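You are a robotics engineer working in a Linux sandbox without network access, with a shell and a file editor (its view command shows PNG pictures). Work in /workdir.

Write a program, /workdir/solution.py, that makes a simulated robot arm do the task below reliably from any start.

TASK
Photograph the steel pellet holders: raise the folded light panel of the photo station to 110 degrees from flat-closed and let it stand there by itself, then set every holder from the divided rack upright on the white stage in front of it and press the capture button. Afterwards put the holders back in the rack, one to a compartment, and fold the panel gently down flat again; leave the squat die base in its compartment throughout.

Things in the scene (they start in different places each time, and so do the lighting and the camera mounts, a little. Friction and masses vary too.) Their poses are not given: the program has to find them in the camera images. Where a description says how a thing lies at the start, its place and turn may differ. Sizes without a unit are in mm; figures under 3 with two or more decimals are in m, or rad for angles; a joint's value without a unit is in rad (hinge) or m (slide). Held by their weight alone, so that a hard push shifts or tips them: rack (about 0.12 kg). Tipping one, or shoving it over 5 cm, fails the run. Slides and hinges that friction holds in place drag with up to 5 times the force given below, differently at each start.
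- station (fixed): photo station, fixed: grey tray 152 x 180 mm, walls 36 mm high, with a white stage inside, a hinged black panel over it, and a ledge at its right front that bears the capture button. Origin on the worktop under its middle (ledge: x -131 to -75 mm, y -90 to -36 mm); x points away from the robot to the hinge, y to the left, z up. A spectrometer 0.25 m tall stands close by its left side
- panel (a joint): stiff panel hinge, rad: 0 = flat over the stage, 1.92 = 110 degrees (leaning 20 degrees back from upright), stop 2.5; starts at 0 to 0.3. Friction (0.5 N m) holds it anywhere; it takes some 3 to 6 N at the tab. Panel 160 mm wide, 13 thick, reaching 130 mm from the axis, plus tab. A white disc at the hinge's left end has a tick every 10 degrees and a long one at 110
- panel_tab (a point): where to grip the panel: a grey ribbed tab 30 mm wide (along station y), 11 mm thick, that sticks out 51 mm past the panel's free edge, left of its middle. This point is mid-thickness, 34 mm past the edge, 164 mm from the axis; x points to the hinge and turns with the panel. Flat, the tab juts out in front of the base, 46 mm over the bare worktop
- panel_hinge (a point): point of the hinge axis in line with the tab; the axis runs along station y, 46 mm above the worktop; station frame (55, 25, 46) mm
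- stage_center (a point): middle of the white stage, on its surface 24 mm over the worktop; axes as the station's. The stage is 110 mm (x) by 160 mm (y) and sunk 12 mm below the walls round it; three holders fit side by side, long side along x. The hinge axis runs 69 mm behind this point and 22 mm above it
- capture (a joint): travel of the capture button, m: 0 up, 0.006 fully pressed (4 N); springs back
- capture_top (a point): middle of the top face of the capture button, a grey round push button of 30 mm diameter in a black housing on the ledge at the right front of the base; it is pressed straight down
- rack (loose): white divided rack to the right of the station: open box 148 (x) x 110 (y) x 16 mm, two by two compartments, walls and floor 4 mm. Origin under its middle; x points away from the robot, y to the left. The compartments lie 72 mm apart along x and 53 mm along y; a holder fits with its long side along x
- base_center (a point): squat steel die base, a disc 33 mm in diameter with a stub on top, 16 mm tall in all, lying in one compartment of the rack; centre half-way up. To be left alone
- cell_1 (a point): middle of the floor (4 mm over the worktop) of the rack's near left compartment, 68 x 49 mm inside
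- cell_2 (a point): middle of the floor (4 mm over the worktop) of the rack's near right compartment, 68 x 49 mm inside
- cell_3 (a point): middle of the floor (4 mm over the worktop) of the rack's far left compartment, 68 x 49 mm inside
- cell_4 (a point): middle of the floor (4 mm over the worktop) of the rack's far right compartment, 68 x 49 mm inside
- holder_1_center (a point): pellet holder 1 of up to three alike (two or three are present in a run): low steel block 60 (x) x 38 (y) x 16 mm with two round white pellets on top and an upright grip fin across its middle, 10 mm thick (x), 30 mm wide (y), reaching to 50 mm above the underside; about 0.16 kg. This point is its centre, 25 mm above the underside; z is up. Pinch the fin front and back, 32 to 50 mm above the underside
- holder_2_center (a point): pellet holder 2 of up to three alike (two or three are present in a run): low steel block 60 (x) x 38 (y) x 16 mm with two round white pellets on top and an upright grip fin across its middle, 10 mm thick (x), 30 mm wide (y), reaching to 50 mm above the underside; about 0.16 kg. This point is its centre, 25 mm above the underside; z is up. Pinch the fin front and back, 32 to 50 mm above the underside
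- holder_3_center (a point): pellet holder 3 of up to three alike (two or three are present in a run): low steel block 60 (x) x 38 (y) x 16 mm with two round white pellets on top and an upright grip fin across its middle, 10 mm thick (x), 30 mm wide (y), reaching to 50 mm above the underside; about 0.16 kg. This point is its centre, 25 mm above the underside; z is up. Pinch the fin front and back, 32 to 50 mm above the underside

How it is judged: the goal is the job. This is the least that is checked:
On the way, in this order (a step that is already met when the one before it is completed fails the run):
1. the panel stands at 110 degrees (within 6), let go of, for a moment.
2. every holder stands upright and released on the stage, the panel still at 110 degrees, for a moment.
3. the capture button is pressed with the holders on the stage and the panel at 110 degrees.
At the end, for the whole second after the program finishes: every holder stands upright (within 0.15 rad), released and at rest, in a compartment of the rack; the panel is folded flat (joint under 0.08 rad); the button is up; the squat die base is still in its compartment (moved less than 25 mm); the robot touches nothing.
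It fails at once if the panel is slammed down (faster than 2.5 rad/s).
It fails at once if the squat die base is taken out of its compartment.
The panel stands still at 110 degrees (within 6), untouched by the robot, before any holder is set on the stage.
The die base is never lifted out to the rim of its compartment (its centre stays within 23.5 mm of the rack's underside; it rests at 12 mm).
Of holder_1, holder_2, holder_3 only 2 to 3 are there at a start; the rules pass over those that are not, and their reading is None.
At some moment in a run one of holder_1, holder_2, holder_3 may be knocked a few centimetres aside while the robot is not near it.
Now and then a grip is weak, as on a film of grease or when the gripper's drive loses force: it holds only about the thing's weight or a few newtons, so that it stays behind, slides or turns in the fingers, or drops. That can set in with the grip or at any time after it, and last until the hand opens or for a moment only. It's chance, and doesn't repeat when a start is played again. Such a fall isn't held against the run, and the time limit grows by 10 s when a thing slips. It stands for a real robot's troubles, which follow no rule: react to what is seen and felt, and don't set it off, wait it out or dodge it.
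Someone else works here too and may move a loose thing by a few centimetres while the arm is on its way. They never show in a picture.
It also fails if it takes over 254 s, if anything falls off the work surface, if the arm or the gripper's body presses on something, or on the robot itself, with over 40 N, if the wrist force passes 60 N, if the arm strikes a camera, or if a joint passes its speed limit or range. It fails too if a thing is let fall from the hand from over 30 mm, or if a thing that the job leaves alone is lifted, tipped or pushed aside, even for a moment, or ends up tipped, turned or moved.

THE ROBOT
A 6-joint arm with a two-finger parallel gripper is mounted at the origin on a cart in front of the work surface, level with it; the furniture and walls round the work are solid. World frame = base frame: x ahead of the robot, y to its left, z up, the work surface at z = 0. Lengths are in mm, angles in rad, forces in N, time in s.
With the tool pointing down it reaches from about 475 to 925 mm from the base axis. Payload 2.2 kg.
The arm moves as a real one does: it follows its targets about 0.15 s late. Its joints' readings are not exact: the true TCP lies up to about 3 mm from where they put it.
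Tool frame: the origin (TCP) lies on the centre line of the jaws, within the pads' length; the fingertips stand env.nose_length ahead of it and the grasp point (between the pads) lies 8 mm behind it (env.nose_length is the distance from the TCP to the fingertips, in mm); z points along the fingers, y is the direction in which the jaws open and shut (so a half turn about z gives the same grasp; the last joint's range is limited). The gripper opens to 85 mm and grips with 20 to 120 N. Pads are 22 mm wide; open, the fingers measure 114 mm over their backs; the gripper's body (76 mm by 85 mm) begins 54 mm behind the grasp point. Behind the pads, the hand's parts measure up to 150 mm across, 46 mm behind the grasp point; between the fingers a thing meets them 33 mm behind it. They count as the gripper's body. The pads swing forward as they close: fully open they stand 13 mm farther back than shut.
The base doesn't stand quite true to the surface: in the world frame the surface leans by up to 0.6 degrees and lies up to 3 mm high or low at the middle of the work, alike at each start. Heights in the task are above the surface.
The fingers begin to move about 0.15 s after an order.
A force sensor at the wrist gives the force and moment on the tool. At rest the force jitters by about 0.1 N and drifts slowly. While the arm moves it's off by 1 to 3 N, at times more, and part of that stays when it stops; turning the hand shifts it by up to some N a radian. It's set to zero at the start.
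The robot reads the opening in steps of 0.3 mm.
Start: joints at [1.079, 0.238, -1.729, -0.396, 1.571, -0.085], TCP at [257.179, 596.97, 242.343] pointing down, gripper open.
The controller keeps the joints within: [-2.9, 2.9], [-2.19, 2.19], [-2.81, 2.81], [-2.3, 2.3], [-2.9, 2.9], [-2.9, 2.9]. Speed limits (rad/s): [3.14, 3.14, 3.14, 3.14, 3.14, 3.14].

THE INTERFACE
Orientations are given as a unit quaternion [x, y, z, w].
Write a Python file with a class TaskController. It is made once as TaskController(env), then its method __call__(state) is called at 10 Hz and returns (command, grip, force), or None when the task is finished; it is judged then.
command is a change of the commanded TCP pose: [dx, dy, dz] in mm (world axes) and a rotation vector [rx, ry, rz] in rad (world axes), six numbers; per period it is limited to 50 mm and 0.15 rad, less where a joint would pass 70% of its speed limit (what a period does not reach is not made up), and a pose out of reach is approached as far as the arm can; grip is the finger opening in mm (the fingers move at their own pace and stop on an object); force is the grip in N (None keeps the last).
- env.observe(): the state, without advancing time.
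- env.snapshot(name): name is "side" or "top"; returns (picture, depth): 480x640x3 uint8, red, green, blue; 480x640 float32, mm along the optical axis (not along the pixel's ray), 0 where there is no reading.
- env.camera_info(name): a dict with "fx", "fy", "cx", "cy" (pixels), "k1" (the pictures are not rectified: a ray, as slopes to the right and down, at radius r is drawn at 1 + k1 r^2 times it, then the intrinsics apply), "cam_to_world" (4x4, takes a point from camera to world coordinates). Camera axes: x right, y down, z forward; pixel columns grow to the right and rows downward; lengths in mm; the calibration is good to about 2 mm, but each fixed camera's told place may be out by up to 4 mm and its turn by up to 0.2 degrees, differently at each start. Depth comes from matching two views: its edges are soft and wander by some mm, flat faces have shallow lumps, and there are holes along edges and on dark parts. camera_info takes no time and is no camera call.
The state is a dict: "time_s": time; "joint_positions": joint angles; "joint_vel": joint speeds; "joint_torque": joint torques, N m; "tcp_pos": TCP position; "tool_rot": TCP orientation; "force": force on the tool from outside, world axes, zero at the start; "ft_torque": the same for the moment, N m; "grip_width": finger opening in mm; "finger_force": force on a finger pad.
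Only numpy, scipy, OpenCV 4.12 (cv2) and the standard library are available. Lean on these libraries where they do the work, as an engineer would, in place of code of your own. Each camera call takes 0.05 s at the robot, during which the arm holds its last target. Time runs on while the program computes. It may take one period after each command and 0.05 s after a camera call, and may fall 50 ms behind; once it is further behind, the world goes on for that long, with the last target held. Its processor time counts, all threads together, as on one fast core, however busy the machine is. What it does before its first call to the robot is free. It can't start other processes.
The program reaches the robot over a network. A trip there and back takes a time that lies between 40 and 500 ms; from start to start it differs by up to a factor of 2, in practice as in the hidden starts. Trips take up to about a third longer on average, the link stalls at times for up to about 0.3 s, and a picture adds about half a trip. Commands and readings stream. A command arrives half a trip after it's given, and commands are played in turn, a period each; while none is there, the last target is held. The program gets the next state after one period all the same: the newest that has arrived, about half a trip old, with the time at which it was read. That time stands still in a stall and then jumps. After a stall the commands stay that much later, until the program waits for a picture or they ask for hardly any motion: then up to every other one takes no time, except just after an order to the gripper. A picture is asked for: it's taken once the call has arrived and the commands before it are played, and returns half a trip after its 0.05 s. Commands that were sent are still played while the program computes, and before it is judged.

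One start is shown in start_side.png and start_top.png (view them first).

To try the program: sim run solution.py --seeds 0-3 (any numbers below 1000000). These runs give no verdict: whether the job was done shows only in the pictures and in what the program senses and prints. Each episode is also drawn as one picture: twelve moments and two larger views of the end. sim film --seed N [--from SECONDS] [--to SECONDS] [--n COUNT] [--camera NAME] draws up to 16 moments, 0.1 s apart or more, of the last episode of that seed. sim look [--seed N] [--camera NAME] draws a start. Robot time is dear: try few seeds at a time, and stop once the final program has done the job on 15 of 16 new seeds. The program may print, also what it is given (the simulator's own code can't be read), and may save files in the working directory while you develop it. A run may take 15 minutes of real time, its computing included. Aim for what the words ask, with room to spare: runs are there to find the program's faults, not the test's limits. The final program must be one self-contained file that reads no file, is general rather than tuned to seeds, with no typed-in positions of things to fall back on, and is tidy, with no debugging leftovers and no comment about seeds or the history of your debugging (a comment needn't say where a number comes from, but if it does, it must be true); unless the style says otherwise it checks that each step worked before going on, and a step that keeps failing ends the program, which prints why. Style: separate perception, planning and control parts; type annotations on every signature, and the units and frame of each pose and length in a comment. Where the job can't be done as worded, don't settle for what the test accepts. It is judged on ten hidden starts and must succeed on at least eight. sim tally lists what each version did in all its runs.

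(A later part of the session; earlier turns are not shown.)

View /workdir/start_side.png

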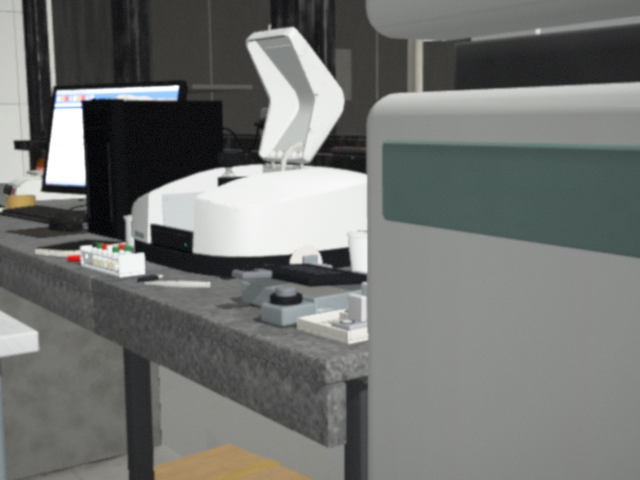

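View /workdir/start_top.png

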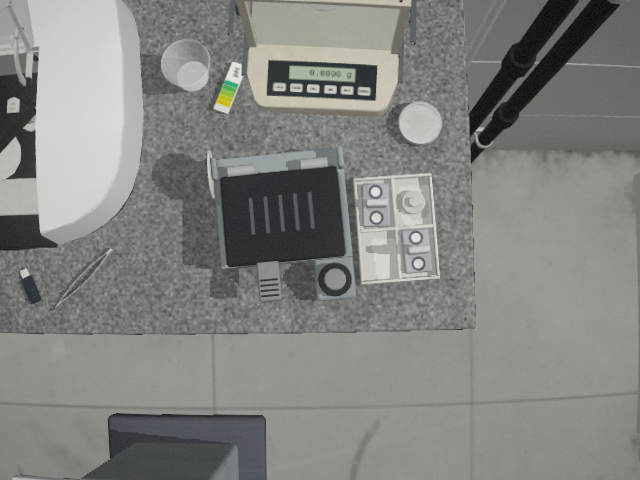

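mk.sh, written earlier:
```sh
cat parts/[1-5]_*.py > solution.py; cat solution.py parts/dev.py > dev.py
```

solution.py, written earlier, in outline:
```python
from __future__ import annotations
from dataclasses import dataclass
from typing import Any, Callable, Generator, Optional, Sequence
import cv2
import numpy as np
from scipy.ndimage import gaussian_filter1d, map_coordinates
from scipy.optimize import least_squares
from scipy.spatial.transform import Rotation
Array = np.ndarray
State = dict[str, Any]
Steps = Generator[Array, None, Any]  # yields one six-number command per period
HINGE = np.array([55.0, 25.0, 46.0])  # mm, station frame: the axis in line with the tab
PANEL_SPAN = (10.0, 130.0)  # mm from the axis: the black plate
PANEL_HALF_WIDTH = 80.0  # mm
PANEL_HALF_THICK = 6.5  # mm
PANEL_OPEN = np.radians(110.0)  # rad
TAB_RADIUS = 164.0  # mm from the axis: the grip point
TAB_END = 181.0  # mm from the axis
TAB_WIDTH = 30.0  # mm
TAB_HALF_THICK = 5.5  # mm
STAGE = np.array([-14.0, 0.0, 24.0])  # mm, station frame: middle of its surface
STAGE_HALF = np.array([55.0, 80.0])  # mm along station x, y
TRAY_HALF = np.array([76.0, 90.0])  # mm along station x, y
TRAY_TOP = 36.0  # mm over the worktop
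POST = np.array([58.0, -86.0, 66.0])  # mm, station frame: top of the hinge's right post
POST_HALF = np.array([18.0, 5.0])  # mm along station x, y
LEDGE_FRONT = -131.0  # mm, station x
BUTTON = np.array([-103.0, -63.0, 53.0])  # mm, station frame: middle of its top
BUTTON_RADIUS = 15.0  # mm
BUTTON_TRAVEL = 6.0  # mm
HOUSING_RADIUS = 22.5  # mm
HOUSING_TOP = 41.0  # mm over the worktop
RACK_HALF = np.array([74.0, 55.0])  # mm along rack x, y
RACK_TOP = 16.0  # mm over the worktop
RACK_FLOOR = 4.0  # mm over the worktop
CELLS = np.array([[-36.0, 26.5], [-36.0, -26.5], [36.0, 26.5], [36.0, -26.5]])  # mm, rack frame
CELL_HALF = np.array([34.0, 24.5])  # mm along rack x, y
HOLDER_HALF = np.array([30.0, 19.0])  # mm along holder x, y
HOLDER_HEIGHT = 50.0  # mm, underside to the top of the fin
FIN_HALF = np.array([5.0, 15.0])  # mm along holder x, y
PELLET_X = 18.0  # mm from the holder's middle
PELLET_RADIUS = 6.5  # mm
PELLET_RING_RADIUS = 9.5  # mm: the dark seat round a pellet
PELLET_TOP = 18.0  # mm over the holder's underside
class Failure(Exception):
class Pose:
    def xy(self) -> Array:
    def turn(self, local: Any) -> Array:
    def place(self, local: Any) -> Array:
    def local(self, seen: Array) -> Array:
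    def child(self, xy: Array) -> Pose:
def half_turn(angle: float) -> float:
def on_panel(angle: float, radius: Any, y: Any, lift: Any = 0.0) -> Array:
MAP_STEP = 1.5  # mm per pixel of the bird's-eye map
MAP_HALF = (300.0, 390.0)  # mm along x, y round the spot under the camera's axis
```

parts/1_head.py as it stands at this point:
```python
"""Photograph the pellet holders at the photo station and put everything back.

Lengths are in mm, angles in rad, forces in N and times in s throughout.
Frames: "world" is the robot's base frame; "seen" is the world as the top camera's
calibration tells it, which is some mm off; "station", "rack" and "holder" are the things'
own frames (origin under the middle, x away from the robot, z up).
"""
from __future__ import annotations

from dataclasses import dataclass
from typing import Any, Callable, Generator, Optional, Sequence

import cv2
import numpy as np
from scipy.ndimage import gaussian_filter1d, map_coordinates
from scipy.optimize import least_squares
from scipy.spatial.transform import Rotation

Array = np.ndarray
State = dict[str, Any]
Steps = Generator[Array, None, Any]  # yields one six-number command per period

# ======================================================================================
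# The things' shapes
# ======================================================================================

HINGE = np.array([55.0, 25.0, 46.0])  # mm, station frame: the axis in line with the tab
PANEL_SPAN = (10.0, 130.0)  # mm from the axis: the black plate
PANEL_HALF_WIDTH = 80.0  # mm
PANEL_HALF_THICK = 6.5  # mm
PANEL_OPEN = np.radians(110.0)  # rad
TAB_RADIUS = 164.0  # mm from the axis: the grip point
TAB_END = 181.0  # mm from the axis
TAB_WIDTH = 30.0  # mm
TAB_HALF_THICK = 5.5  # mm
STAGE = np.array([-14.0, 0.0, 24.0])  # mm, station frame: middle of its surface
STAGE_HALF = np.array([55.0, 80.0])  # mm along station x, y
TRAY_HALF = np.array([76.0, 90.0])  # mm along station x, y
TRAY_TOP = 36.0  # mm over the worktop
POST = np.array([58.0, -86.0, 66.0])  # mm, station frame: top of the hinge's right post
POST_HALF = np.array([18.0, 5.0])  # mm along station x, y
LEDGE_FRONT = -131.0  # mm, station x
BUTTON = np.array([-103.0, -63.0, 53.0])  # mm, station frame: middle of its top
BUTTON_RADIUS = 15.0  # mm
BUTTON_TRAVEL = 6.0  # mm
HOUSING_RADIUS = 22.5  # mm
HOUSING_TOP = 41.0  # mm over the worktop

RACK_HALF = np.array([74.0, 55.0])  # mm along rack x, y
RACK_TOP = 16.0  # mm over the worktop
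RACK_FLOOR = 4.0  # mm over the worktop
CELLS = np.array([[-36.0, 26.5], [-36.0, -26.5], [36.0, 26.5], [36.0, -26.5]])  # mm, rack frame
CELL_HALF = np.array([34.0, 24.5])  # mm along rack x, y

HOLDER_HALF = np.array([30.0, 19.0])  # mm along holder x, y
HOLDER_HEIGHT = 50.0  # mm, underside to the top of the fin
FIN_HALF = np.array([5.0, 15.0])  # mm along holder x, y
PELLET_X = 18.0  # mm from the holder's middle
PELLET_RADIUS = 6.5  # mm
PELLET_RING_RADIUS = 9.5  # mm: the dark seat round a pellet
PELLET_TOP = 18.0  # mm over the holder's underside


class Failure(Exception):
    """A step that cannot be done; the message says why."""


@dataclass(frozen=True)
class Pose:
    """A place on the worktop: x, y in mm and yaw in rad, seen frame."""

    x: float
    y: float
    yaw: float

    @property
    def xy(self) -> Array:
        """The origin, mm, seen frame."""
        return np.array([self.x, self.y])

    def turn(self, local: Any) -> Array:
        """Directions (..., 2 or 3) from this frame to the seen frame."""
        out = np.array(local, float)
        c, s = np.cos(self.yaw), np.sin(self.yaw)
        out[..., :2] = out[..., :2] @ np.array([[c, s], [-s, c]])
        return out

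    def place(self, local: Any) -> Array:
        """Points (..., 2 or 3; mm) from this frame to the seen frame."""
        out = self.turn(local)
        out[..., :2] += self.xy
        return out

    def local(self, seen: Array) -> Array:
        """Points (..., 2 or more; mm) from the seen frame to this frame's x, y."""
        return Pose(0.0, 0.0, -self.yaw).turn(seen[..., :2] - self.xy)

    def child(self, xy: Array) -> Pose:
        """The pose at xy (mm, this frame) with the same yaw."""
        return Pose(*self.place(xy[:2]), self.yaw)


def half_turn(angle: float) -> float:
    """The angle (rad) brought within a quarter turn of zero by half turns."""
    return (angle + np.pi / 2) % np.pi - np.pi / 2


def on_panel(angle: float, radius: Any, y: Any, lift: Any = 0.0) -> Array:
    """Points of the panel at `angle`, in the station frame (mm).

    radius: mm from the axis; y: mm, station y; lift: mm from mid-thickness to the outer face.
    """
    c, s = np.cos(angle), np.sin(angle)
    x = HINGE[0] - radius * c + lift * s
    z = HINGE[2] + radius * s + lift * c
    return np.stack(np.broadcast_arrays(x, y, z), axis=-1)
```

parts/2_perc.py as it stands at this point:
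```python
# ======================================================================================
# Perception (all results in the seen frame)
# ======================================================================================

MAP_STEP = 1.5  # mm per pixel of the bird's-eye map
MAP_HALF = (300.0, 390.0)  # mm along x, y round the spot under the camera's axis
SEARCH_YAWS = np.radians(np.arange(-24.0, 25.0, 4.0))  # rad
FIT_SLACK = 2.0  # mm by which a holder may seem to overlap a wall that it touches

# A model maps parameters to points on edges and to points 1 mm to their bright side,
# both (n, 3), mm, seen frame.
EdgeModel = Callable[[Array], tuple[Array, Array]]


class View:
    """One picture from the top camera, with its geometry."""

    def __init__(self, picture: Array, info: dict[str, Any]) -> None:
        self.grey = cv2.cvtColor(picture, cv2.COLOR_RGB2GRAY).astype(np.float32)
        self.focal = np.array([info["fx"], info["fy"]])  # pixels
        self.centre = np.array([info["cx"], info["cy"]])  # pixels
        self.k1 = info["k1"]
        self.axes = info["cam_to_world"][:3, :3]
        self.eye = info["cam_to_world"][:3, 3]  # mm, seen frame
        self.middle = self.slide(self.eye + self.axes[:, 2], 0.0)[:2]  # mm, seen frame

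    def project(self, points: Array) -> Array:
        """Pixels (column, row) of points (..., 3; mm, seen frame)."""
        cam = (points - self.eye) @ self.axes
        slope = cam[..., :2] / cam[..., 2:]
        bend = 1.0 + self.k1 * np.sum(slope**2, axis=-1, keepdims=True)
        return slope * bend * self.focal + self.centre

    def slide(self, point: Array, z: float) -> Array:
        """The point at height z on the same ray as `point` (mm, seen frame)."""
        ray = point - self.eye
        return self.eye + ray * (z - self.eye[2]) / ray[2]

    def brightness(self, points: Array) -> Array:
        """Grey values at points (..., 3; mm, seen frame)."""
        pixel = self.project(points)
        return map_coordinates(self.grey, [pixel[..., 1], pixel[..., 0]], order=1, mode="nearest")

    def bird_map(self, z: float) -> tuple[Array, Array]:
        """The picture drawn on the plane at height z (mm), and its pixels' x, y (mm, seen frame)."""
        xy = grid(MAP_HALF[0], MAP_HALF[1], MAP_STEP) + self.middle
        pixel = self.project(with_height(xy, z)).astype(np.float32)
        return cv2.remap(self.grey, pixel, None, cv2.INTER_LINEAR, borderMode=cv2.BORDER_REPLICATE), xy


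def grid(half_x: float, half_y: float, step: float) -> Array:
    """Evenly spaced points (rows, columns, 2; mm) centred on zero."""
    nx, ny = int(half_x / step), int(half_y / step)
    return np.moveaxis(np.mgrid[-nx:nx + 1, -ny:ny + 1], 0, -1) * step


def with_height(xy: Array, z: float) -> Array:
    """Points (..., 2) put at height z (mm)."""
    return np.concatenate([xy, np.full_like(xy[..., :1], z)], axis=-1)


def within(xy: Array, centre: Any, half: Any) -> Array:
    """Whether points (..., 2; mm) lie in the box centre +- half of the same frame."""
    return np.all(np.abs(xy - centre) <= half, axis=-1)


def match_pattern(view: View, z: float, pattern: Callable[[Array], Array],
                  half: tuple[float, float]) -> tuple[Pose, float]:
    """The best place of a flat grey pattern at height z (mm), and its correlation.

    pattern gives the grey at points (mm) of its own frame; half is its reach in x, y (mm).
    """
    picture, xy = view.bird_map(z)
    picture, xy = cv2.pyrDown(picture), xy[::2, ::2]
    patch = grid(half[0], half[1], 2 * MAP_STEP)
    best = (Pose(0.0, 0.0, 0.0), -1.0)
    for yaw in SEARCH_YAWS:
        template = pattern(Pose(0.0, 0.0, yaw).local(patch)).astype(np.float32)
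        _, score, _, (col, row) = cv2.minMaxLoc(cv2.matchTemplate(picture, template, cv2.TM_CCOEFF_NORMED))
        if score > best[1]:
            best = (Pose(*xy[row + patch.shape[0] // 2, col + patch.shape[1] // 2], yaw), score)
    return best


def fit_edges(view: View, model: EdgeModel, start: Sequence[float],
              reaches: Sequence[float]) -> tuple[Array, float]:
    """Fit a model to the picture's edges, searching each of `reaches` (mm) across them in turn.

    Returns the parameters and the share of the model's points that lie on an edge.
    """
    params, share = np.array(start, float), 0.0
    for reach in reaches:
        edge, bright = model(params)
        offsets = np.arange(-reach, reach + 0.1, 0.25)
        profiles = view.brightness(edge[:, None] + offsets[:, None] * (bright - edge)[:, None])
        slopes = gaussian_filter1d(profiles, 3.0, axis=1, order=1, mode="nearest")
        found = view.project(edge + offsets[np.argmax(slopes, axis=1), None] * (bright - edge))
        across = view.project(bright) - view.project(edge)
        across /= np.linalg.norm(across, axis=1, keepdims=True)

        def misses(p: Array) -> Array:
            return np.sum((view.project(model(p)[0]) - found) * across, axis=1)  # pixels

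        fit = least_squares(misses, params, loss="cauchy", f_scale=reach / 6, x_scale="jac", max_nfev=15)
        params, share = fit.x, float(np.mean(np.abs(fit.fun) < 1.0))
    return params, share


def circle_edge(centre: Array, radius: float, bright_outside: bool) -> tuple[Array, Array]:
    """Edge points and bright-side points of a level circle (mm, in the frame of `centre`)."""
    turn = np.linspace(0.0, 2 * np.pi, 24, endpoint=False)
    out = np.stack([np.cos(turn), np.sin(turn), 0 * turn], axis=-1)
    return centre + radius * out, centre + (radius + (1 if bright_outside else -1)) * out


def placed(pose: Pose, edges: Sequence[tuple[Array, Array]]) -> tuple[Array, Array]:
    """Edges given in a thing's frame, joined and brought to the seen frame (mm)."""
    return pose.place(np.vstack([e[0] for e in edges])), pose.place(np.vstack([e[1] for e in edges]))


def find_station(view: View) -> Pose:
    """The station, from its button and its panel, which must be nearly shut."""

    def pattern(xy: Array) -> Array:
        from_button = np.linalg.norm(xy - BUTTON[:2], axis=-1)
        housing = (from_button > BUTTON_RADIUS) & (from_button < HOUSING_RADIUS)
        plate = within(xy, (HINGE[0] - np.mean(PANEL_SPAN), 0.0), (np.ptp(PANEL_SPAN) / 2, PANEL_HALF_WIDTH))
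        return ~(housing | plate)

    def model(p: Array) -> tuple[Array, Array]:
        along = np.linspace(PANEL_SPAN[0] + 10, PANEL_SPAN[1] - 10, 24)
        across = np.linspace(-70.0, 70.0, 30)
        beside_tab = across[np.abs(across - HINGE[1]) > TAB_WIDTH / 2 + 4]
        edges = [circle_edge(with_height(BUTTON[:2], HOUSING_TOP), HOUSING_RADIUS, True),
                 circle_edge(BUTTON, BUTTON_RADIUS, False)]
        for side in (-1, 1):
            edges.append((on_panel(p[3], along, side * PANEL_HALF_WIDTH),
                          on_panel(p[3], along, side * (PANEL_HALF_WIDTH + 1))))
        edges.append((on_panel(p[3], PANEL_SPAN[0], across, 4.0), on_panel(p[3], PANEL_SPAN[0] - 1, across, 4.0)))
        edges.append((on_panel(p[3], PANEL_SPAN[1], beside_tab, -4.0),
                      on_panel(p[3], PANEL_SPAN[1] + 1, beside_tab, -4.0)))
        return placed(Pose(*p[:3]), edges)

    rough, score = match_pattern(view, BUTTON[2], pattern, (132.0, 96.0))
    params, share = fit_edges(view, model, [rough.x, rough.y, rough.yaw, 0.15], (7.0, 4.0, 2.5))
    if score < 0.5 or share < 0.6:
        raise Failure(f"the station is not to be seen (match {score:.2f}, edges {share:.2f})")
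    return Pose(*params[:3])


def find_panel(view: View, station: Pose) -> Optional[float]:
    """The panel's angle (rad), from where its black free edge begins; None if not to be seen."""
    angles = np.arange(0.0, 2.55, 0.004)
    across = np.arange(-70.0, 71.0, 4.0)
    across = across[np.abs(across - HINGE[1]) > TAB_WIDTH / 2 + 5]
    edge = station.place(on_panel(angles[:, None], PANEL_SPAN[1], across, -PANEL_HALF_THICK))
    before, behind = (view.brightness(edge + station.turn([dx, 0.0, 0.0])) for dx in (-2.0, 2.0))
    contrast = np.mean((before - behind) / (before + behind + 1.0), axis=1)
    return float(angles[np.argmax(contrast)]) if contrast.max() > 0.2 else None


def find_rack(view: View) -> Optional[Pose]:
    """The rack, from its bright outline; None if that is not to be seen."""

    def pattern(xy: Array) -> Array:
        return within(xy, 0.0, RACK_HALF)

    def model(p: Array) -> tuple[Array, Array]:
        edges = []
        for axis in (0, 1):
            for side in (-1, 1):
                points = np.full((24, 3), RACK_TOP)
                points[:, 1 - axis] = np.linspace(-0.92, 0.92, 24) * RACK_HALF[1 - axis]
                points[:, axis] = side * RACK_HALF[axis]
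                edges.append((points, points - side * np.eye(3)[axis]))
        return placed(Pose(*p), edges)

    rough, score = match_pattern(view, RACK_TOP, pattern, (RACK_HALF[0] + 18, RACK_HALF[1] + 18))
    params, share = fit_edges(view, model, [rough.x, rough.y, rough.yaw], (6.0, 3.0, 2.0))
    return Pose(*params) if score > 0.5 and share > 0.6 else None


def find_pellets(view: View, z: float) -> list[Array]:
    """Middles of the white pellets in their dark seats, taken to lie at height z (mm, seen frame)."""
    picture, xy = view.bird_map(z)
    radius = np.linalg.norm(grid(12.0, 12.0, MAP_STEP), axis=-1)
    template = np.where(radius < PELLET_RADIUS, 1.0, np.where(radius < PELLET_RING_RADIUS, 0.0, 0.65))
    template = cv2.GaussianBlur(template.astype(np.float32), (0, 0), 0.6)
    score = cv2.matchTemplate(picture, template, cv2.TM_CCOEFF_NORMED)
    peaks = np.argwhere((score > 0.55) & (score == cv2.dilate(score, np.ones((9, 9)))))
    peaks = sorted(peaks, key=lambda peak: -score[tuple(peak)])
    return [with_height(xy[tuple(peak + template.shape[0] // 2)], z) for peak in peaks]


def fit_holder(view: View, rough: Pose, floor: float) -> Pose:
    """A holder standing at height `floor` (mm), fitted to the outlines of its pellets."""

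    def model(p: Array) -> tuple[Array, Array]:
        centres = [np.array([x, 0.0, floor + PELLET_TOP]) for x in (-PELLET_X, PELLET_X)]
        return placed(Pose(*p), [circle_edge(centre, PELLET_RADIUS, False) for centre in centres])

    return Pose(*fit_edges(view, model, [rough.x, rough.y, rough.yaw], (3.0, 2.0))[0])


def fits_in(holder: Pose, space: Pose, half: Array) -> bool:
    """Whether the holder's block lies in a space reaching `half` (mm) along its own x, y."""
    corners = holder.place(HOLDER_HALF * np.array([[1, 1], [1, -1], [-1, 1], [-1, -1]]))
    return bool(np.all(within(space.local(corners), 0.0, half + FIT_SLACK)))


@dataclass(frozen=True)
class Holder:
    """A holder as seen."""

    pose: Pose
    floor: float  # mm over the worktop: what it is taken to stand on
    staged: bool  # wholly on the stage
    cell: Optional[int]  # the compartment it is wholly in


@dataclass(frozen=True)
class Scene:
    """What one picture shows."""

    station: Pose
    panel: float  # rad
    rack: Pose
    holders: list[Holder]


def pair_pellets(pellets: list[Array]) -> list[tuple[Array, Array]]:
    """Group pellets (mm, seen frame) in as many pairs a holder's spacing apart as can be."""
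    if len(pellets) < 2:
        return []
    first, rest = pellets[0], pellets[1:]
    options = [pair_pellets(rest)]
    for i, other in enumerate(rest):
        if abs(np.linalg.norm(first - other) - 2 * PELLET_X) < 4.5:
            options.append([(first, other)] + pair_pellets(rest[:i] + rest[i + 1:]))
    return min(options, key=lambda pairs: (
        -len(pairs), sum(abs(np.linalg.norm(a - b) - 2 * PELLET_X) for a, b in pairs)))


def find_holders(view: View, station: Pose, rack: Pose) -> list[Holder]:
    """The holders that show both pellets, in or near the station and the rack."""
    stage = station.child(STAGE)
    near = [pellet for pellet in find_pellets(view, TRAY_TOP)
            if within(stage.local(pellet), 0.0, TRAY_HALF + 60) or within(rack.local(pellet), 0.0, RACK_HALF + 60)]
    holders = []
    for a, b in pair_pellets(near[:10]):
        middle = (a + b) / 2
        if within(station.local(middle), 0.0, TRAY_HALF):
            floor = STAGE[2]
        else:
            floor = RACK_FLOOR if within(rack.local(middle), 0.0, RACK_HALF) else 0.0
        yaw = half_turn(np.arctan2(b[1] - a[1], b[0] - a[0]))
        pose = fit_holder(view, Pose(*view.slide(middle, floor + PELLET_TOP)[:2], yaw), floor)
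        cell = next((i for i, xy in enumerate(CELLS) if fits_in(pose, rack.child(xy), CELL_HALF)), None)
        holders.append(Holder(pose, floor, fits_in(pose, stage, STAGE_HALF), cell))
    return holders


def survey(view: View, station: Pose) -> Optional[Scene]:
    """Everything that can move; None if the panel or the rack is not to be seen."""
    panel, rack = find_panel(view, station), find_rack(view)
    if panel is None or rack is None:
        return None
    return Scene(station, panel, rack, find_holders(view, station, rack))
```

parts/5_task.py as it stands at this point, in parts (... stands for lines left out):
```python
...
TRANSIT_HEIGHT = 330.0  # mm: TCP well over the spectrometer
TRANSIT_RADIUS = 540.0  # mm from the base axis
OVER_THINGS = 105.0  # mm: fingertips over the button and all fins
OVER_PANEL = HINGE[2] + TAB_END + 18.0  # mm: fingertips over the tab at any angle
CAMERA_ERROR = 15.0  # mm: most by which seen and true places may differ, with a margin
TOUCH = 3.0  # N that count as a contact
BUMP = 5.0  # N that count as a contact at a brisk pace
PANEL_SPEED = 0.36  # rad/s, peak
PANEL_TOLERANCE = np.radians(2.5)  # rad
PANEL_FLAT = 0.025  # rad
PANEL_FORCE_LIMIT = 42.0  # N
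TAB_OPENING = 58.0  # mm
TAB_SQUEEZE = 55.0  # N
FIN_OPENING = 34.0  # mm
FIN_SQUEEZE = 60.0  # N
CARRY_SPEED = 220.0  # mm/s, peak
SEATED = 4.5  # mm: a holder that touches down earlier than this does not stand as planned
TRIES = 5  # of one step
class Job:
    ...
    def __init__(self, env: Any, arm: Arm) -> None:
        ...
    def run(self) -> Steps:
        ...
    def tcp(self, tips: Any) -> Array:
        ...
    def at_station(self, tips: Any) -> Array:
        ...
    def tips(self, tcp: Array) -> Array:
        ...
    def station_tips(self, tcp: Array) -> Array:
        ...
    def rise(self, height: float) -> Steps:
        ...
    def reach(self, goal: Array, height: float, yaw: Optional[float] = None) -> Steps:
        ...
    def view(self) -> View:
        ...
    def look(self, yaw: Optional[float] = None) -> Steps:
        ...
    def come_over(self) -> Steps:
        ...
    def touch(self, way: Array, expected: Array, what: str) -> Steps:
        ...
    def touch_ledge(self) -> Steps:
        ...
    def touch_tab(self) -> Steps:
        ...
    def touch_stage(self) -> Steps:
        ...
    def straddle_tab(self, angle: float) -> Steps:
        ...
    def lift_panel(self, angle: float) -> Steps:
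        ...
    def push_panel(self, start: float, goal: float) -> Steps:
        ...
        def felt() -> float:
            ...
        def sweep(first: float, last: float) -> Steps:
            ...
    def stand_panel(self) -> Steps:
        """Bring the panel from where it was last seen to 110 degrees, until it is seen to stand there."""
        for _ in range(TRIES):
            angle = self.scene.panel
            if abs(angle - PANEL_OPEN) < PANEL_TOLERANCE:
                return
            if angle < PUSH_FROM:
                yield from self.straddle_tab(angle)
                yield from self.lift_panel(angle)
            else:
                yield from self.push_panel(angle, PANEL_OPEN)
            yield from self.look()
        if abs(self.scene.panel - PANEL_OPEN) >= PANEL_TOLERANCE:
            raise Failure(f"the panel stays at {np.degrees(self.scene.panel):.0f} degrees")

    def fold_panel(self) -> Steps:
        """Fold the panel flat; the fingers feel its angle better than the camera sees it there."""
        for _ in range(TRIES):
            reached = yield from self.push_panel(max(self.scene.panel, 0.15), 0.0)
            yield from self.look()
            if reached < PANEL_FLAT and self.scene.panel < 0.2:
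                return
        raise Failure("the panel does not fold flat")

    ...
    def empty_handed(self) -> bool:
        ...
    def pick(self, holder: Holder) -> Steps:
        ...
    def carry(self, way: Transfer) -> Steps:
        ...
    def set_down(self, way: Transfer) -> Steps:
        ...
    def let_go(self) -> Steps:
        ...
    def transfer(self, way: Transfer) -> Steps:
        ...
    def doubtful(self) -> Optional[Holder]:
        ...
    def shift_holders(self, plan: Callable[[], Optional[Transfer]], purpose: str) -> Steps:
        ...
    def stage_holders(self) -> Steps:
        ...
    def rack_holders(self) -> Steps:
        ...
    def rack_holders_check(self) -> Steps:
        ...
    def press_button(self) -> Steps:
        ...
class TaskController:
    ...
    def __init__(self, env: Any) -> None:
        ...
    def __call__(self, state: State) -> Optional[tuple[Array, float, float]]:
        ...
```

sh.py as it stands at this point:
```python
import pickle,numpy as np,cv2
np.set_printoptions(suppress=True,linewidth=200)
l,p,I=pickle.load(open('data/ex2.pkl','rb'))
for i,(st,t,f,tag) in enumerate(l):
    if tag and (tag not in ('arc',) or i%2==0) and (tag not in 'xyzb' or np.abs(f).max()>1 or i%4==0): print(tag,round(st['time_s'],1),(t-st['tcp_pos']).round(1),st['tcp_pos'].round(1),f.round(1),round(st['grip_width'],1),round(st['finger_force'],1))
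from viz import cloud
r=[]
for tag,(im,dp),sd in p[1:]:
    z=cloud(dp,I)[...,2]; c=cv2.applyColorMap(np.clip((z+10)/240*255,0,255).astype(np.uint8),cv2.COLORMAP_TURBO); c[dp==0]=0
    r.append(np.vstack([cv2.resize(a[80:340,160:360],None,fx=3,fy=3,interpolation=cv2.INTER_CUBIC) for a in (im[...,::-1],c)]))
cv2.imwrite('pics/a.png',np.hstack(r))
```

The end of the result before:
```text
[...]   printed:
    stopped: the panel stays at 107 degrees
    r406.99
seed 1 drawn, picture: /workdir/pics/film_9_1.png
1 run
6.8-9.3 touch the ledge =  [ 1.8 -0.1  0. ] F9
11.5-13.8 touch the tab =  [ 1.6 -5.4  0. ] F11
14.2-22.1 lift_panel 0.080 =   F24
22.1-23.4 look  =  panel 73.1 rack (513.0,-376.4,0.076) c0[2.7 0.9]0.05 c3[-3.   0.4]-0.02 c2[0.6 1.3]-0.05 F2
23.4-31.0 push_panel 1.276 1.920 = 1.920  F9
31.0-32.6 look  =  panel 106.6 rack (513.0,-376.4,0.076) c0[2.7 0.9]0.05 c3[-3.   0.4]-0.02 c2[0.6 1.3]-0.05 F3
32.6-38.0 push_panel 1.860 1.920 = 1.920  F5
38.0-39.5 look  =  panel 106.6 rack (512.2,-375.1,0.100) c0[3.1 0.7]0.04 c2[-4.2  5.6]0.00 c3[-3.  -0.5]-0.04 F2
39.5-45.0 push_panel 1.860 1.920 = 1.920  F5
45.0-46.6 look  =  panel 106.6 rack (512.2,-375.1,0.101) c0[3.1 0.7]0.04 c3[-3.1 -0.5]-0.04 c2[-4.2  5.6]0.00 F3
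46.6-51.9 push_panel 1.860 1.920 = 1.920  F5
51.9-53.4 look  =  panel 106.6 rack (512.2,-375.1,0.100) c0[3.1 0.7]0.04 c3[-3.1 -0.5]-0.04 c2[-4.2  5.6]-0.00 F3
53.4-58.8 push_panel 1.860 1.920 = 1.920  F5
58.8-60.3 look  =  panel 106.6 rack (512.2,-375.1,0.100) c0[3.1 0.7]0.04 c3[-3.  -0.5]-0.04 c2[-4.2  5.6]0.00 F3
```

```bash
cd /workdir; cat > t3.py <<'E'
from solution import *
import pickle,sys
np.set_printoptions(suppress=True,linewidth=200,precision=1)
l,p,I=pickle.load(open('data/r406.99.pkl','rb'))
S=find_station(View(p[0][2],I)); v=View(p[2][2],I)
y=np.arange(-70,5,4.)
xs=np.arange(-16,14,1.)
print(np.c_[xs,[v.brightness(S.place(on_panel(PANEL_OPEN,130,y,x))).mean() for x in xs]].T)
cv2.imwrite('pics/a.png',np.hstack([cv2.resize(q[2][130:330,140:420,::-1],None,fx=3.5,fy=3.5,interpolation=cv2.INTER_CUBIC) for q in p[2:4]]))
for st,t,f,tag,o in l:
    if tag=='lift_panel' and int(st['time_s']*10)%4==0 or 27<st['time_s']<30.5: print(round(st['time_s'],1),t-st['tcp_pos'],S.local(st['tcp_pos']-[1.6,-5.4,0]),round(st['tcp_pos'][2],1),f,st['grip_width'],round(st['finger_force']))
E
python3 t3.py
```

View /workdir/pics/a.png

```text
[[-16.  -15.  -14.  -13.  -12.  -11.  -10.   -9.   -8.   -7.   -6.   -5.   -4.   -3.   -2.   -1.    0.    1.    2.    3.    4.    5.    6.    7.    8.    9.   10.   11.   12.   13. ]
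 [125.2  65.5  22.6  16.2  17.8  19.9  21.9  25.2  28.4  30.1  30.2  30.8  31.2  30.4  29.5  28.7  29.3  44.1  75.1 103.3 114.1 113.3 111.7 110.4 109.1 108.4 108.9 110.8 113.  115.9]]
14.5 [ 0.1 -0.3 -0.2] [-108.6   25.3] 47.4 [-0.3  0.4 -0.2] 57.903999999999996 0
14.9 [-0.  0. -0.] [-108.5   25. ] 47.1 [-0.2  0.  -0.1] 57.903999999999996 0
15.3 [-0.   0.2 -0.1] [-108.5   24.8] 47.2 [-2.6  0.7  2.5] 28.951999999999998 58
15.7 [0.3 0.2 3.4] [-108.5   24.8] 47.2 [-3.   0.9  4.8] 28.951999999999998 59
16.1 [1.8 0.  9.5] [-108.3   24.9] 50.7 [  9.6  -3.9 -11.6] 28.951999999999998 57
16.5 [ 4.8 -0.3 14.5] [-107.1   25. ] 59.9 [ 10.7  -4.8 -14.9] 28.951999999999998 56
16.9 [ 8.7 -0.8 18.7] [-104.6   25.1] 72.9 [  6.7  -5.  -15.1] 28.951999999999998 56
17.3 [12.9 -1.2 21.4] [-99.6  25.3] 89.2 [ -7.6  -3.1 -11.3] 28.951999999999998 57
17.7 [16.5 -1.5 22.4] [-91.4  25.4] 107.5 [-17.2   0.1  -5.4] 28.951999999999998 58
18.1 [19.3 -1.8 22.6] [-80.1  25.5] 125.7 [-23.5   4.    1.1] 28.951999999999998 60
18.5 [19.6 -1.9 19.3] [-64.2  25.6] 144.8 [-17.7   4.   -0.8] 28.951999999999998 62
18.9 [16.6 -1.8 11.3] [-43.5  25.7] 163.8 [ -6.7   2.3 -12.2] 28.951999999999998 63
19.3 [14.3 -1.8  7.4] [-25.4  25.8] 175.7 [-11.4   4.3  -6.3] 28.951999999999998 65
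19.7 [11.  -1.6  4.4] [-9.5 25.8] 183.7 [-13.4   4.3  -4.8] 28.951999999999998 66
20.1 [ 7.  -1.3  2.2] [ 2.3 25.9] 188.4 [-13.5   4.9  -4.4] 28.951999999999998 67
20.5 [ 2.3 -1.   0.5] [ 9.  25.9] 190.6 [-11.9   4.1  -5.2] 28.951999999999998 68
20.9 [ 1.  -0.9  0.1] [10.3 25.9] 191.0 [-12.5   4.   -4.4] 28.951999999999998 68
21.3 [ 0. -0.  0.] [10.3 25.9] 191.0 [-12.3   2.7  -4.9] 28.951999999999998 68
21.7 [-3.3  0.5  6.3] [13.6 25.6] 194.9 [0.  0.1 0.4] 57.903999999999996 0
27.0 [13.  -0.8  4.2] [-20.   25.2] 206.2 [-0.5  0.5  0.5] 0.0 0
27.1 [15.9 -0.9  4.8] [-18.1  25.1] 206.9 [-0.2 -0.1  0.2] 0.0 0
27.2 [18.  -0.8  4.8] [-14.9  24.9] 208.0 [-0.4  0.4  0.5] 0.0 0
27.3 [20.  -0.8  4.9] [-11.4  24.9] 209.0 [-7.4  1.6  3.7] -0.0 4
27.4 [21.7 -0.8  4.6] [-7.3 24.8] 210.2 [-7.8  3.5  4.1] -0.0 4
27.5 [22.8 -0.9  4. ] [-2.3 24.8] 211.6 [-7.   2.5  5.4] -0.0 4
27.6 [23.1 -1.   3.2] [ 3.5 24.8] 213.1 [-6.6  2.6  4.1] -0.0 4
27.7 [24.2 -1.   2.6] [ 8.7 24.8] 214.2 [-7.4  2.5  4.4] -0.0 3
27.8 [24.5 -1.   1.7] [14.6 24.8] 215.3 [-6.8  2.7  5.8] -0.0 3
27.9 [23.5 -1.   0.8] [21.3 24.8] 216.3 [-6.5  2.2  5.6] -0.0 3
28.0 [23.3 -1.   0. ] [27.  24.9] 217.0 [-6.1  3.   5.2] -0.0 3
28.1 [22.4 -1.  -0.8] [33.3 24.9] 217.5 [-5.2  3.1  5.8] -0.0 3
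28.2 [21.  -0.9 -1.6] [39.8 24.9] 217.8 [-5.7  2.2  5.3] -0.0 3
28.3 [20.8 -0.9 -2.2] [45.  24.9] 217.8 [-5.3  1.7  5.1] -0.0 3
28.4 [20.  -0.9 -2.8] [50.6 24.9] 217.7 [-5.8  1.5  4.5] -0.0 3
28.5 [19.  -0.8 -3.3] [55.9 24.9] 217.4 [-5.   1.9  6. ] -0.0 3
28.6 [17.8 -0.7 -3.7] [61.1 24.9] 216.9 [-5.8  1.2  4.7] -0.0 3
28.7 [16.1 -0.6 -3.9] [66.5 24.9] 216.3 [-5.7  2.   5.3] -0.0 3
28.8 [14.6 -0.6 -4.1] [71.2 24.9] 215.6 [-5.   1.8  5.2] -0.0 3
28.9 [13.2 -0.5 -4.1] [75.2 24.9] 214.9 [-5.4  1.6  5.1] -0.0 3
29.0 [11.4 -0.4 -4. ] [79.2 24.8] 214.1 [-4.3  1.3  5.1] -0.0 3
29.1 [ 9.4 -0.3 -3.7] [82.8 24.8] 213.3 [-4.6  1.5  5.1] -0.0 3
29.2 [ 7.4 -0.2 -3.2] [85.8 24.8] 212.6 [-5.5  2.2  4.8] -0.0 3
29.3 [ 4.9 -0.  -2.6] [88.6 24.8] 211.8 [-4.9  1.2  5.5] -0.0 3
29.4 [ 2.8  0.1 -2. ] [90.8 24.8] 211.2 [-4.1  2.   5.5] -0.0 3
29.5 [ 1.2  0.2 -1.5] [92.3 24.8] 210.7 [-3.9  1.6  5.6] -0.0 3
29.6 [ 0.3  0.2 -1.2] [93.2 24.8] 210.5 [-3.7  1.5  5.7] -0.0 3
29.7 [-0.1  0.2 -1.1] [93.6 24.8] 210.4 [-4.1  1.9  5.7] -0.0 3
29.8 [-0.2  0.2 -1.1] [93.7 24.8] 210.3 [-4.2  1.4  5.8] -0.0 3
29.9 [-0.2  0.2 -1.1] [93.8 24.8] 210.3 [-4.2  1.6  5.7] -0.0 3
30.0 [-0.2  0.3 -1.1] [93.8 24.8] 210.3 [-4.2  1.7  5.7] -0.0 3
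30.1 [-2.6  0.4 -0.4] [93.8 24.8] 210.3 [-4.1  1.6  5.8] -0.0 3
30.2 [-7.1  0.6  0.9] [93.8 24.8] 210.3 [-4.2  1.7  5.7] -0.0 3
30.3 [-9.4  0.7  1.6] [93.8 24.8] 210.3 [-4.3  1.6  5.8] -0.0 3
30.4 [-9.4  0.7  1.6] [93.7 24.8] 210.3 [-3.2  1.4  5.1] -0.0 2
```

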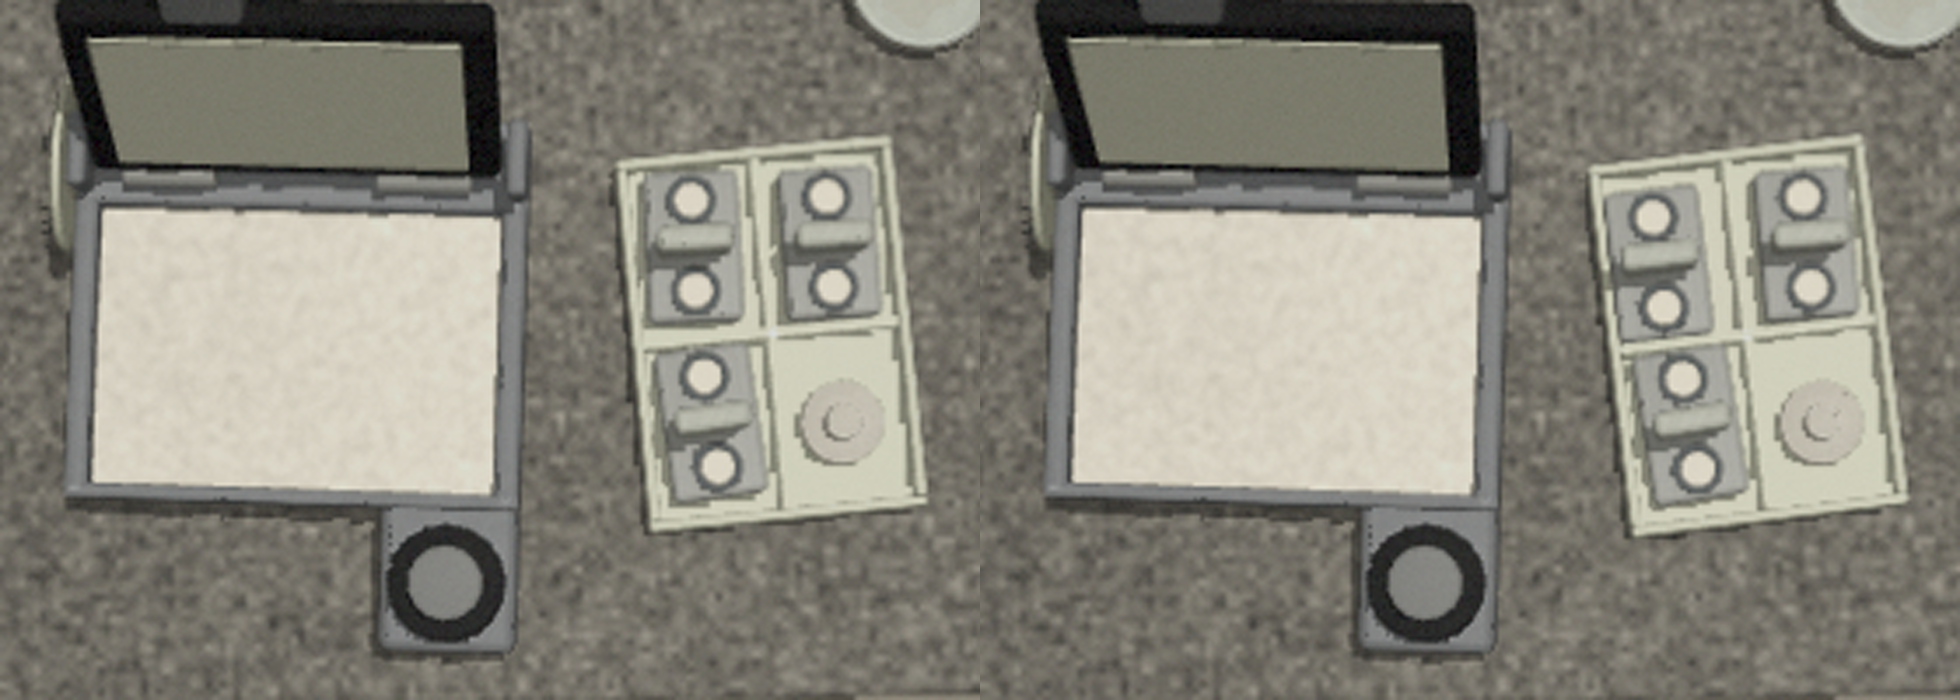

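```bash
cd /workdir; python3 - <<'E'
def sub(f,a,b):
    s=open(f).read(); assert a in s,a; open(f,'w').write(s.replace(a,b))
sub('parts/1_head.py',"PANEL_OPEN =","DIFFUSER_END = (120.0, -7.5)  # mm from the axis and from mid-thickness: rim of the pale underside\nPANEL_OPEN =")
sub('parts/2_perc.py','''    edge = station.place(on_panel(angles[:, None], PANEL_SPAN[1], across, -PANEL_HALF_THICK))
    before, behind = (view.brightness(edge + station.turn([dx, 0.0, 0.0])) for dx in (-2.0, 2.0))
''','''    corner = station.place(on_panel(angles[:, None], PANEL_SPAN[1], across, -PANEL_HALF_THICK))
    rim = station.place(on_panel(angles[:, None], DIFFUSER_END[0], across, DIFFUSER_END[1]))
    rim_shows = station.local(view.slide(rim, 0.0))[..., :1] < station.local(view.slide(corner, 0.0))[..., :1]
    edge = np.where(rim_shows, rim, corner)
    before, *black = (view.brightness(edge + station.turn([dx, 0.0, 0.0])) for dx in (-2.0, 2.0, 6.0, 10.0))
    behind = np.max(black, axis=0)
''')
sub('parts/2_perc.py','''    def slide(self, point: Array, z: float) -> Array:
        """The point at height z on the same ray as `point` (mm, seen frame)."""
        ray = point - self.eye
        return self.eye + ray * (z - self.eye[2]) / ray[2]''','''    def slide(self, points: Array, z: float) -> Array:
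        """The points at height z on the same rays as `points` (..., 3; mm, seen frame)."""
        rays = points - self.eye
        return self.eye + rays * (z - self.eye[2]) / rays[..., 2:]''')
sub('parts/5_task.py','''        for _ in range(TRIES):
            angle = self.scene.panel
''','''        bias = 0.0  # rad by which the last push ended short of what the fingers felt
        for _ in range(TRIES):
            angle = self.scene.panel
''')
sub('parts/5_task.py','''                yield from self.lift_panel(angle)
            else:
                yield from self.push_panel(angle, PANEL_OPEN)
            yield from self.look()
''','''                yield from self.lift_panel(angle)
                yield from self.look()
            else:
                felt = yield from self.push_panel(angle, PANEL_OPEN + bias)
                yield from self.look()
                bias = float(np.clip(felt - self.scene.panel, -0.06, 0.06))
''')
E
sh mk.sh; python3 - <<'E'
from solution import *
import pickle
l,p,I=pickle.load(open('data/r406.99.pkl','rb')); S=find_station(View(p[0][2],I)); print([np.degrees(find_panel(View(q[2],I),S)).round(1) for q in p])
l,p,I=pickle.load(open('data/ex2.pkl','rb')); S=find_station(View(p[0][1][0],I)); print([find_panel(View(q[1][0],I),S) for q in p])
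E
cat > go.sh <<'E'
sh mk.sh; sim run dev.py --seeds $1 > out.txt; cat out.txt; [ -n "$2" ] && for n in $(grep -oE '^ +r[0-9]+\.[0-9]+' out.txt); do echo == $n; cat data/$n.txt; done; true
E
sh go.sh 1-2 v
```

```text
[np.float64(2.8), np.float64(73.1), np.float64(109.3), np.float64(109.3), np.float64(109.3), np.float64(109.3), np.float64(109.3)]
[0.096, 0.716, 1.364, 1.496]
seed 1: ran (151.07 s, 2.51 s of it while the program computed)
  peaks (forces smoothed over 0.04 s; joint_speed as a share of its limit): {'wrist_N': 27.45, 'joint_speed': 0.47}; upsets: ['holder_2 knocked at 33.1 s']
  printed:
    final [0, 2, 3] [0, 3, 2]
    done
    r406.99
seed 2: ran (127.68 s, 1.84 s of it while the program computed)
  peaks (forces smoothed over 0.04 s; joint_speed as a share of its limit): {'wrist_N': 31.73, 'joint_speed': 0.47}; upsets: ['holder_3 knocked at 48.4 s']
  printed:
    the holder slipped from the fingers
    final [2, 3] [3, 2]
    done
    r391.59
seed 1 drawn, picture: /workdir/pics/film_11_1.png
seed 2 drawn, picture: /workdir/pics/film_11_2.png
2 run
== r406.99
7.2-9.7 touch the ledge =  [ 1.9 -0.1  0. ] F16
11.9-14.1 touch the tab =  [ 1.6 -5.5  0. ] F7
14.5-22.7 lift_panel 0.048 =   F22
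22.7-24.1 look  =  panel 74.5 rack (513.0,-376.5,0.076) c0[2.7 0.9]0.05 c3[-3.   0.4]-0.02 c2[0.6 1.3]-0.04 F2
24.1-31.9 push_panel 1.300 1.920 = 1.920  F9
31.9-33.5 look  =  panel 109.3 rack (512.2,-375.1,0.101) c0[3.1 0.7]0.04 c3[-3.  -0.5]-0.04 c2[-4.2  5.6]-0.00 F3
36.6-39.1 touch the stage =  [ 1.6 -5.5 -3.1] F8
39.1-40.8 look  =  panel 109.3 rack (512.2,-375.1,0.101) c0[3.1 0.7]0.04 c3[-3.  -0.5]-0.04 c2[-4.2  5.6]0.00 F28
40.8-46.6 pick (540.6,-340.0,0.102) = 27.243  F4
46.6-49.6 carry (540.6,-340.0,0.102)->(500.5,-136.1,-0.050) cNone = True  F3
49.6-53.4 set_down (540.6,-340.0,0.102)->(500.5,-136.1,-0.050) cNone = -1.307  F7
54.3-55.5 look  =  panel 109.3 rack (511.2,-374.1,0.116) c0[3.1 0.7]0.05 S[-24.2  50.9]0.00 c3[-3.1 -0.6]-0.04 F3
55.5-61.0 pick (475.4,-350.9,0.163) = 27.212  F7
61.0-63.4 carry (475.4,-350.9,0.163)->(497.9,-188.1,-0.050) cNone = True  F4
63.4-67.2 set_down (475.4,-350.9,0.163)->(497.9,-188.1,-0.050) cNone = -1.241  F8
68.2-69.3 look  =  panel 109.3 rack (511.6,-374.3,0.116) S[-24.2  50.9]0.00 S[-24.2  -1. ]0.01 c3[-3.1 -0.6]-0.03 F5
69.3-75.4 pick (547.3,-397.4,0.081) = 27.228  F3
75.4-78.1 carry (547.3,-397.4,0.081)->(495.3,-240.0,-0.050) cNone = True  F4
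78.1-82.3 set_down (547.3,-397.4,0.081)->(495.3,-240.0,-0.050) cNone = -0.851  F5
83.3-84.5 look  =  panel 109.3 rack (511.6,-374.3,0.115) S[-24.  -53.1]0.00 S[-24.2  50.9]0.00 S[-24.2  -1. ]0.01 F4
84.5-89.2 press_button  =   F26
89.2-90.4 look  =  panel 109.3 rack (511.6,-374.3,0.115) S[-24.  -53.1]0.00 S[-24.2  50.9]0.00 S[-24.2  -1. ]0.01 F14
90.4-95.8 pick (496.3,-241.2,-0.046) = 27.232  F5
95.8-98.5 carry (496.3,-241.2,-0.046)->(550.4,-396.4,0.115) c3 = True  F4
98.5-101.8 set_down (496.3,-241.2,-0.046)->(550.4,-396.4,0.115) c3 = 3.195  F8
102.9-104.2 look  =  panel 109.3 rack (511.6,-374.3,0.115) S[-24.2  50.9]0.00 S[-24.2  -1. ]0.01 c3[1.3 1.5]0.00 F4
104.2-109.7 pick (498.6,-189.1,-0.045) = 27.246  F5
109.7-111.8 carry (498.6,-189.1,-0.045)->(472.8,-352.1,0.115) c0 = True  F4
111.8-115.1 set_down (498.6,-189.1,-0.045)->(472.8,-352.1,0.115) c0 = 1.644  F6
116.2-117.2 look  =  panel 109.3 rack (511.6,-374.3,0.115) S[-24.2  50.9]0.00 c0[ 1.3 -0.6]0.00 c3[1.3 1.4]0.00 F3
117.2-123.0 pick (501.2,-137.3,-0.049) = 27.240  F4
123.0-126.0 carry (501.2,-137.3,-0.049)->(544.3,-343.8,0.115) c2 = True  F4
126.0-130.0 set_down (501.2,-137.3,-0.049)->(544.3,-343.8,0.115) c2 = 1.706  F7
131.1-132.4 look  =  panel 109.3 rack (511.6,-374.3,0.115) c2[ 1.  -0.2]0.00 c0[ 1.3 -0.6]0.01 c3[1.3 1.5]0.00 F3
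132.4-148.2 push_panel 1.908 0.000 = 0.000  F10
148.2-149.3 look  =  panel 2.1 rack (511.6,-374.3,0.115) c0[ 1.3 -0.6]0.01 c2[ 1.  -0.3]0.00 c3[1.3 1.5]0.00 F5
== r391.59
6.7-8.5 touch the ledge =  [-4.5  0.3  0. ] F12
10.6-13.6 touch the tab =  [-4.6 -2.   0. ] F4
14.0-21.5 lift_panel 0.212 =   F27
21.5-22.8 look  =  panel 73.3 rack (490.5,-383.2,0.044) c3[-0.   0.4]-0.01 c2[1.  1.4]0.02 F3
22.8-30.4 push_panel 1.280 1.920 = 1.920  F9
30.4-32.0 look  =  panel 109.3 rack (490.5,-383.2,0.044) c3[-0.   0.5]-0.01 c2[1.  1.4]0.02 F5
35.3-38.4 touch the stage =  [-4.6 -2.  -3.3] F9
38.4-40.1 look  =  panel 109.3 rack (490.4,-383.2,0.043) c3[-0.   0.4]-0.01 c2[0.9 1.4]0.02 F33
40.1-45.8 pick (526.2,-353.7,0.065) = 27.241  F3
45.8-46.6 carry (526.2,-353.7,0.065)->(529.7,-152.3,-0.065) cNone = False  F2
47.5-48.6 look  =  panel 109.1 rack (489.1,-381.6,0.050) c2[0.4 1.1]0.03 c3[-4.1  5.6]0.00 F3
48.6-54.0 pick (524.1,-352.2,0.076) = 27.256  F4
54.0-56.4 carry (524.1,-352.2,0.076)->(529.7,-152.3,-0.065) cNone = True  F6
56.4-60.0 set_down (524.1,-352.2,0.076)->(529.7,-152.3,-0.065) cNone = 2.145  F7
61.0-62.2 look  =  panel 109.3 rack (489.1,-381.6,0.050) S[-24.7  37. ]0.01 c3[-4.2  5.5]0.00 F3
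62.2-68.1 pick (521.9,-400.9,0.051) = 27.244  F4
68.1-70.4 carry (521.9,-400.9,0.051)->(524.7,-228.1,-0.065) cNone = True  F4
70.4-74.6 set_down (521.9,-400.9,0.051)->(524.7,-228.1,-0.065) cNone = -1.209  F8
75.6-76.7 look  =  panel 109.3 rack (487.3,-380.1,0.057) S[-24.7  37. ]0.01 S[-24.3 -38.7]0.01 F3
76.7-81.4 press_button  =   F32
81.4-82.6 look  =  panel 109.3 rack (487.3,-380.1,0.056) S[-24.7  37. ]0.01 S[-24.3 -38.7]0.01 F15
82.6-88.0 pick (525.3,-228.9,-0.057) = 27.223  F2
88.0-90.1 carry (525.3,-228.9,-0.057)->(524.7,-404.6,0.056) c3 = True  F3
90.1-93.6 set_down (525.3,-228.9,-0.057)->(524.7,-404.6,0.056) c3 = 1.596  F7
94.5-96.0 look  =  panel 109.3 rack (487.3,-380.1,0.056) S[-24.7  37. ]0.01 c3[ 1.  -0.9]0.01 F3
96.0-101.5 pick (529.9,-153.3,-0.059) = 27.246  F3
101.5-103.8 carry (529.9,-153.3,-0.059)->(521.7,-351.7,0.056) c2 = True  F4
103.8-107.2 set_down (529.9,-153.3,-0.059)->(521.7,-351.7,0.056) c2 = 1.890  F6
108.3-109.4 look  =  panel 109.3 rack (487.3,-380.1,0.056) c2[ 0.8 -0.7]0.01 c3[ 1.  -0.9]0.01 F3
109.4-124.8 push_panel 1.908 0.000 = 0.000  F10
124.8-126.0 look  =  panel 0.0 rack (487.3,-380.1,0.056) c2[ 0.8 -0.7]0.01 c3[ 1.  -0.9]0.00 F4
```

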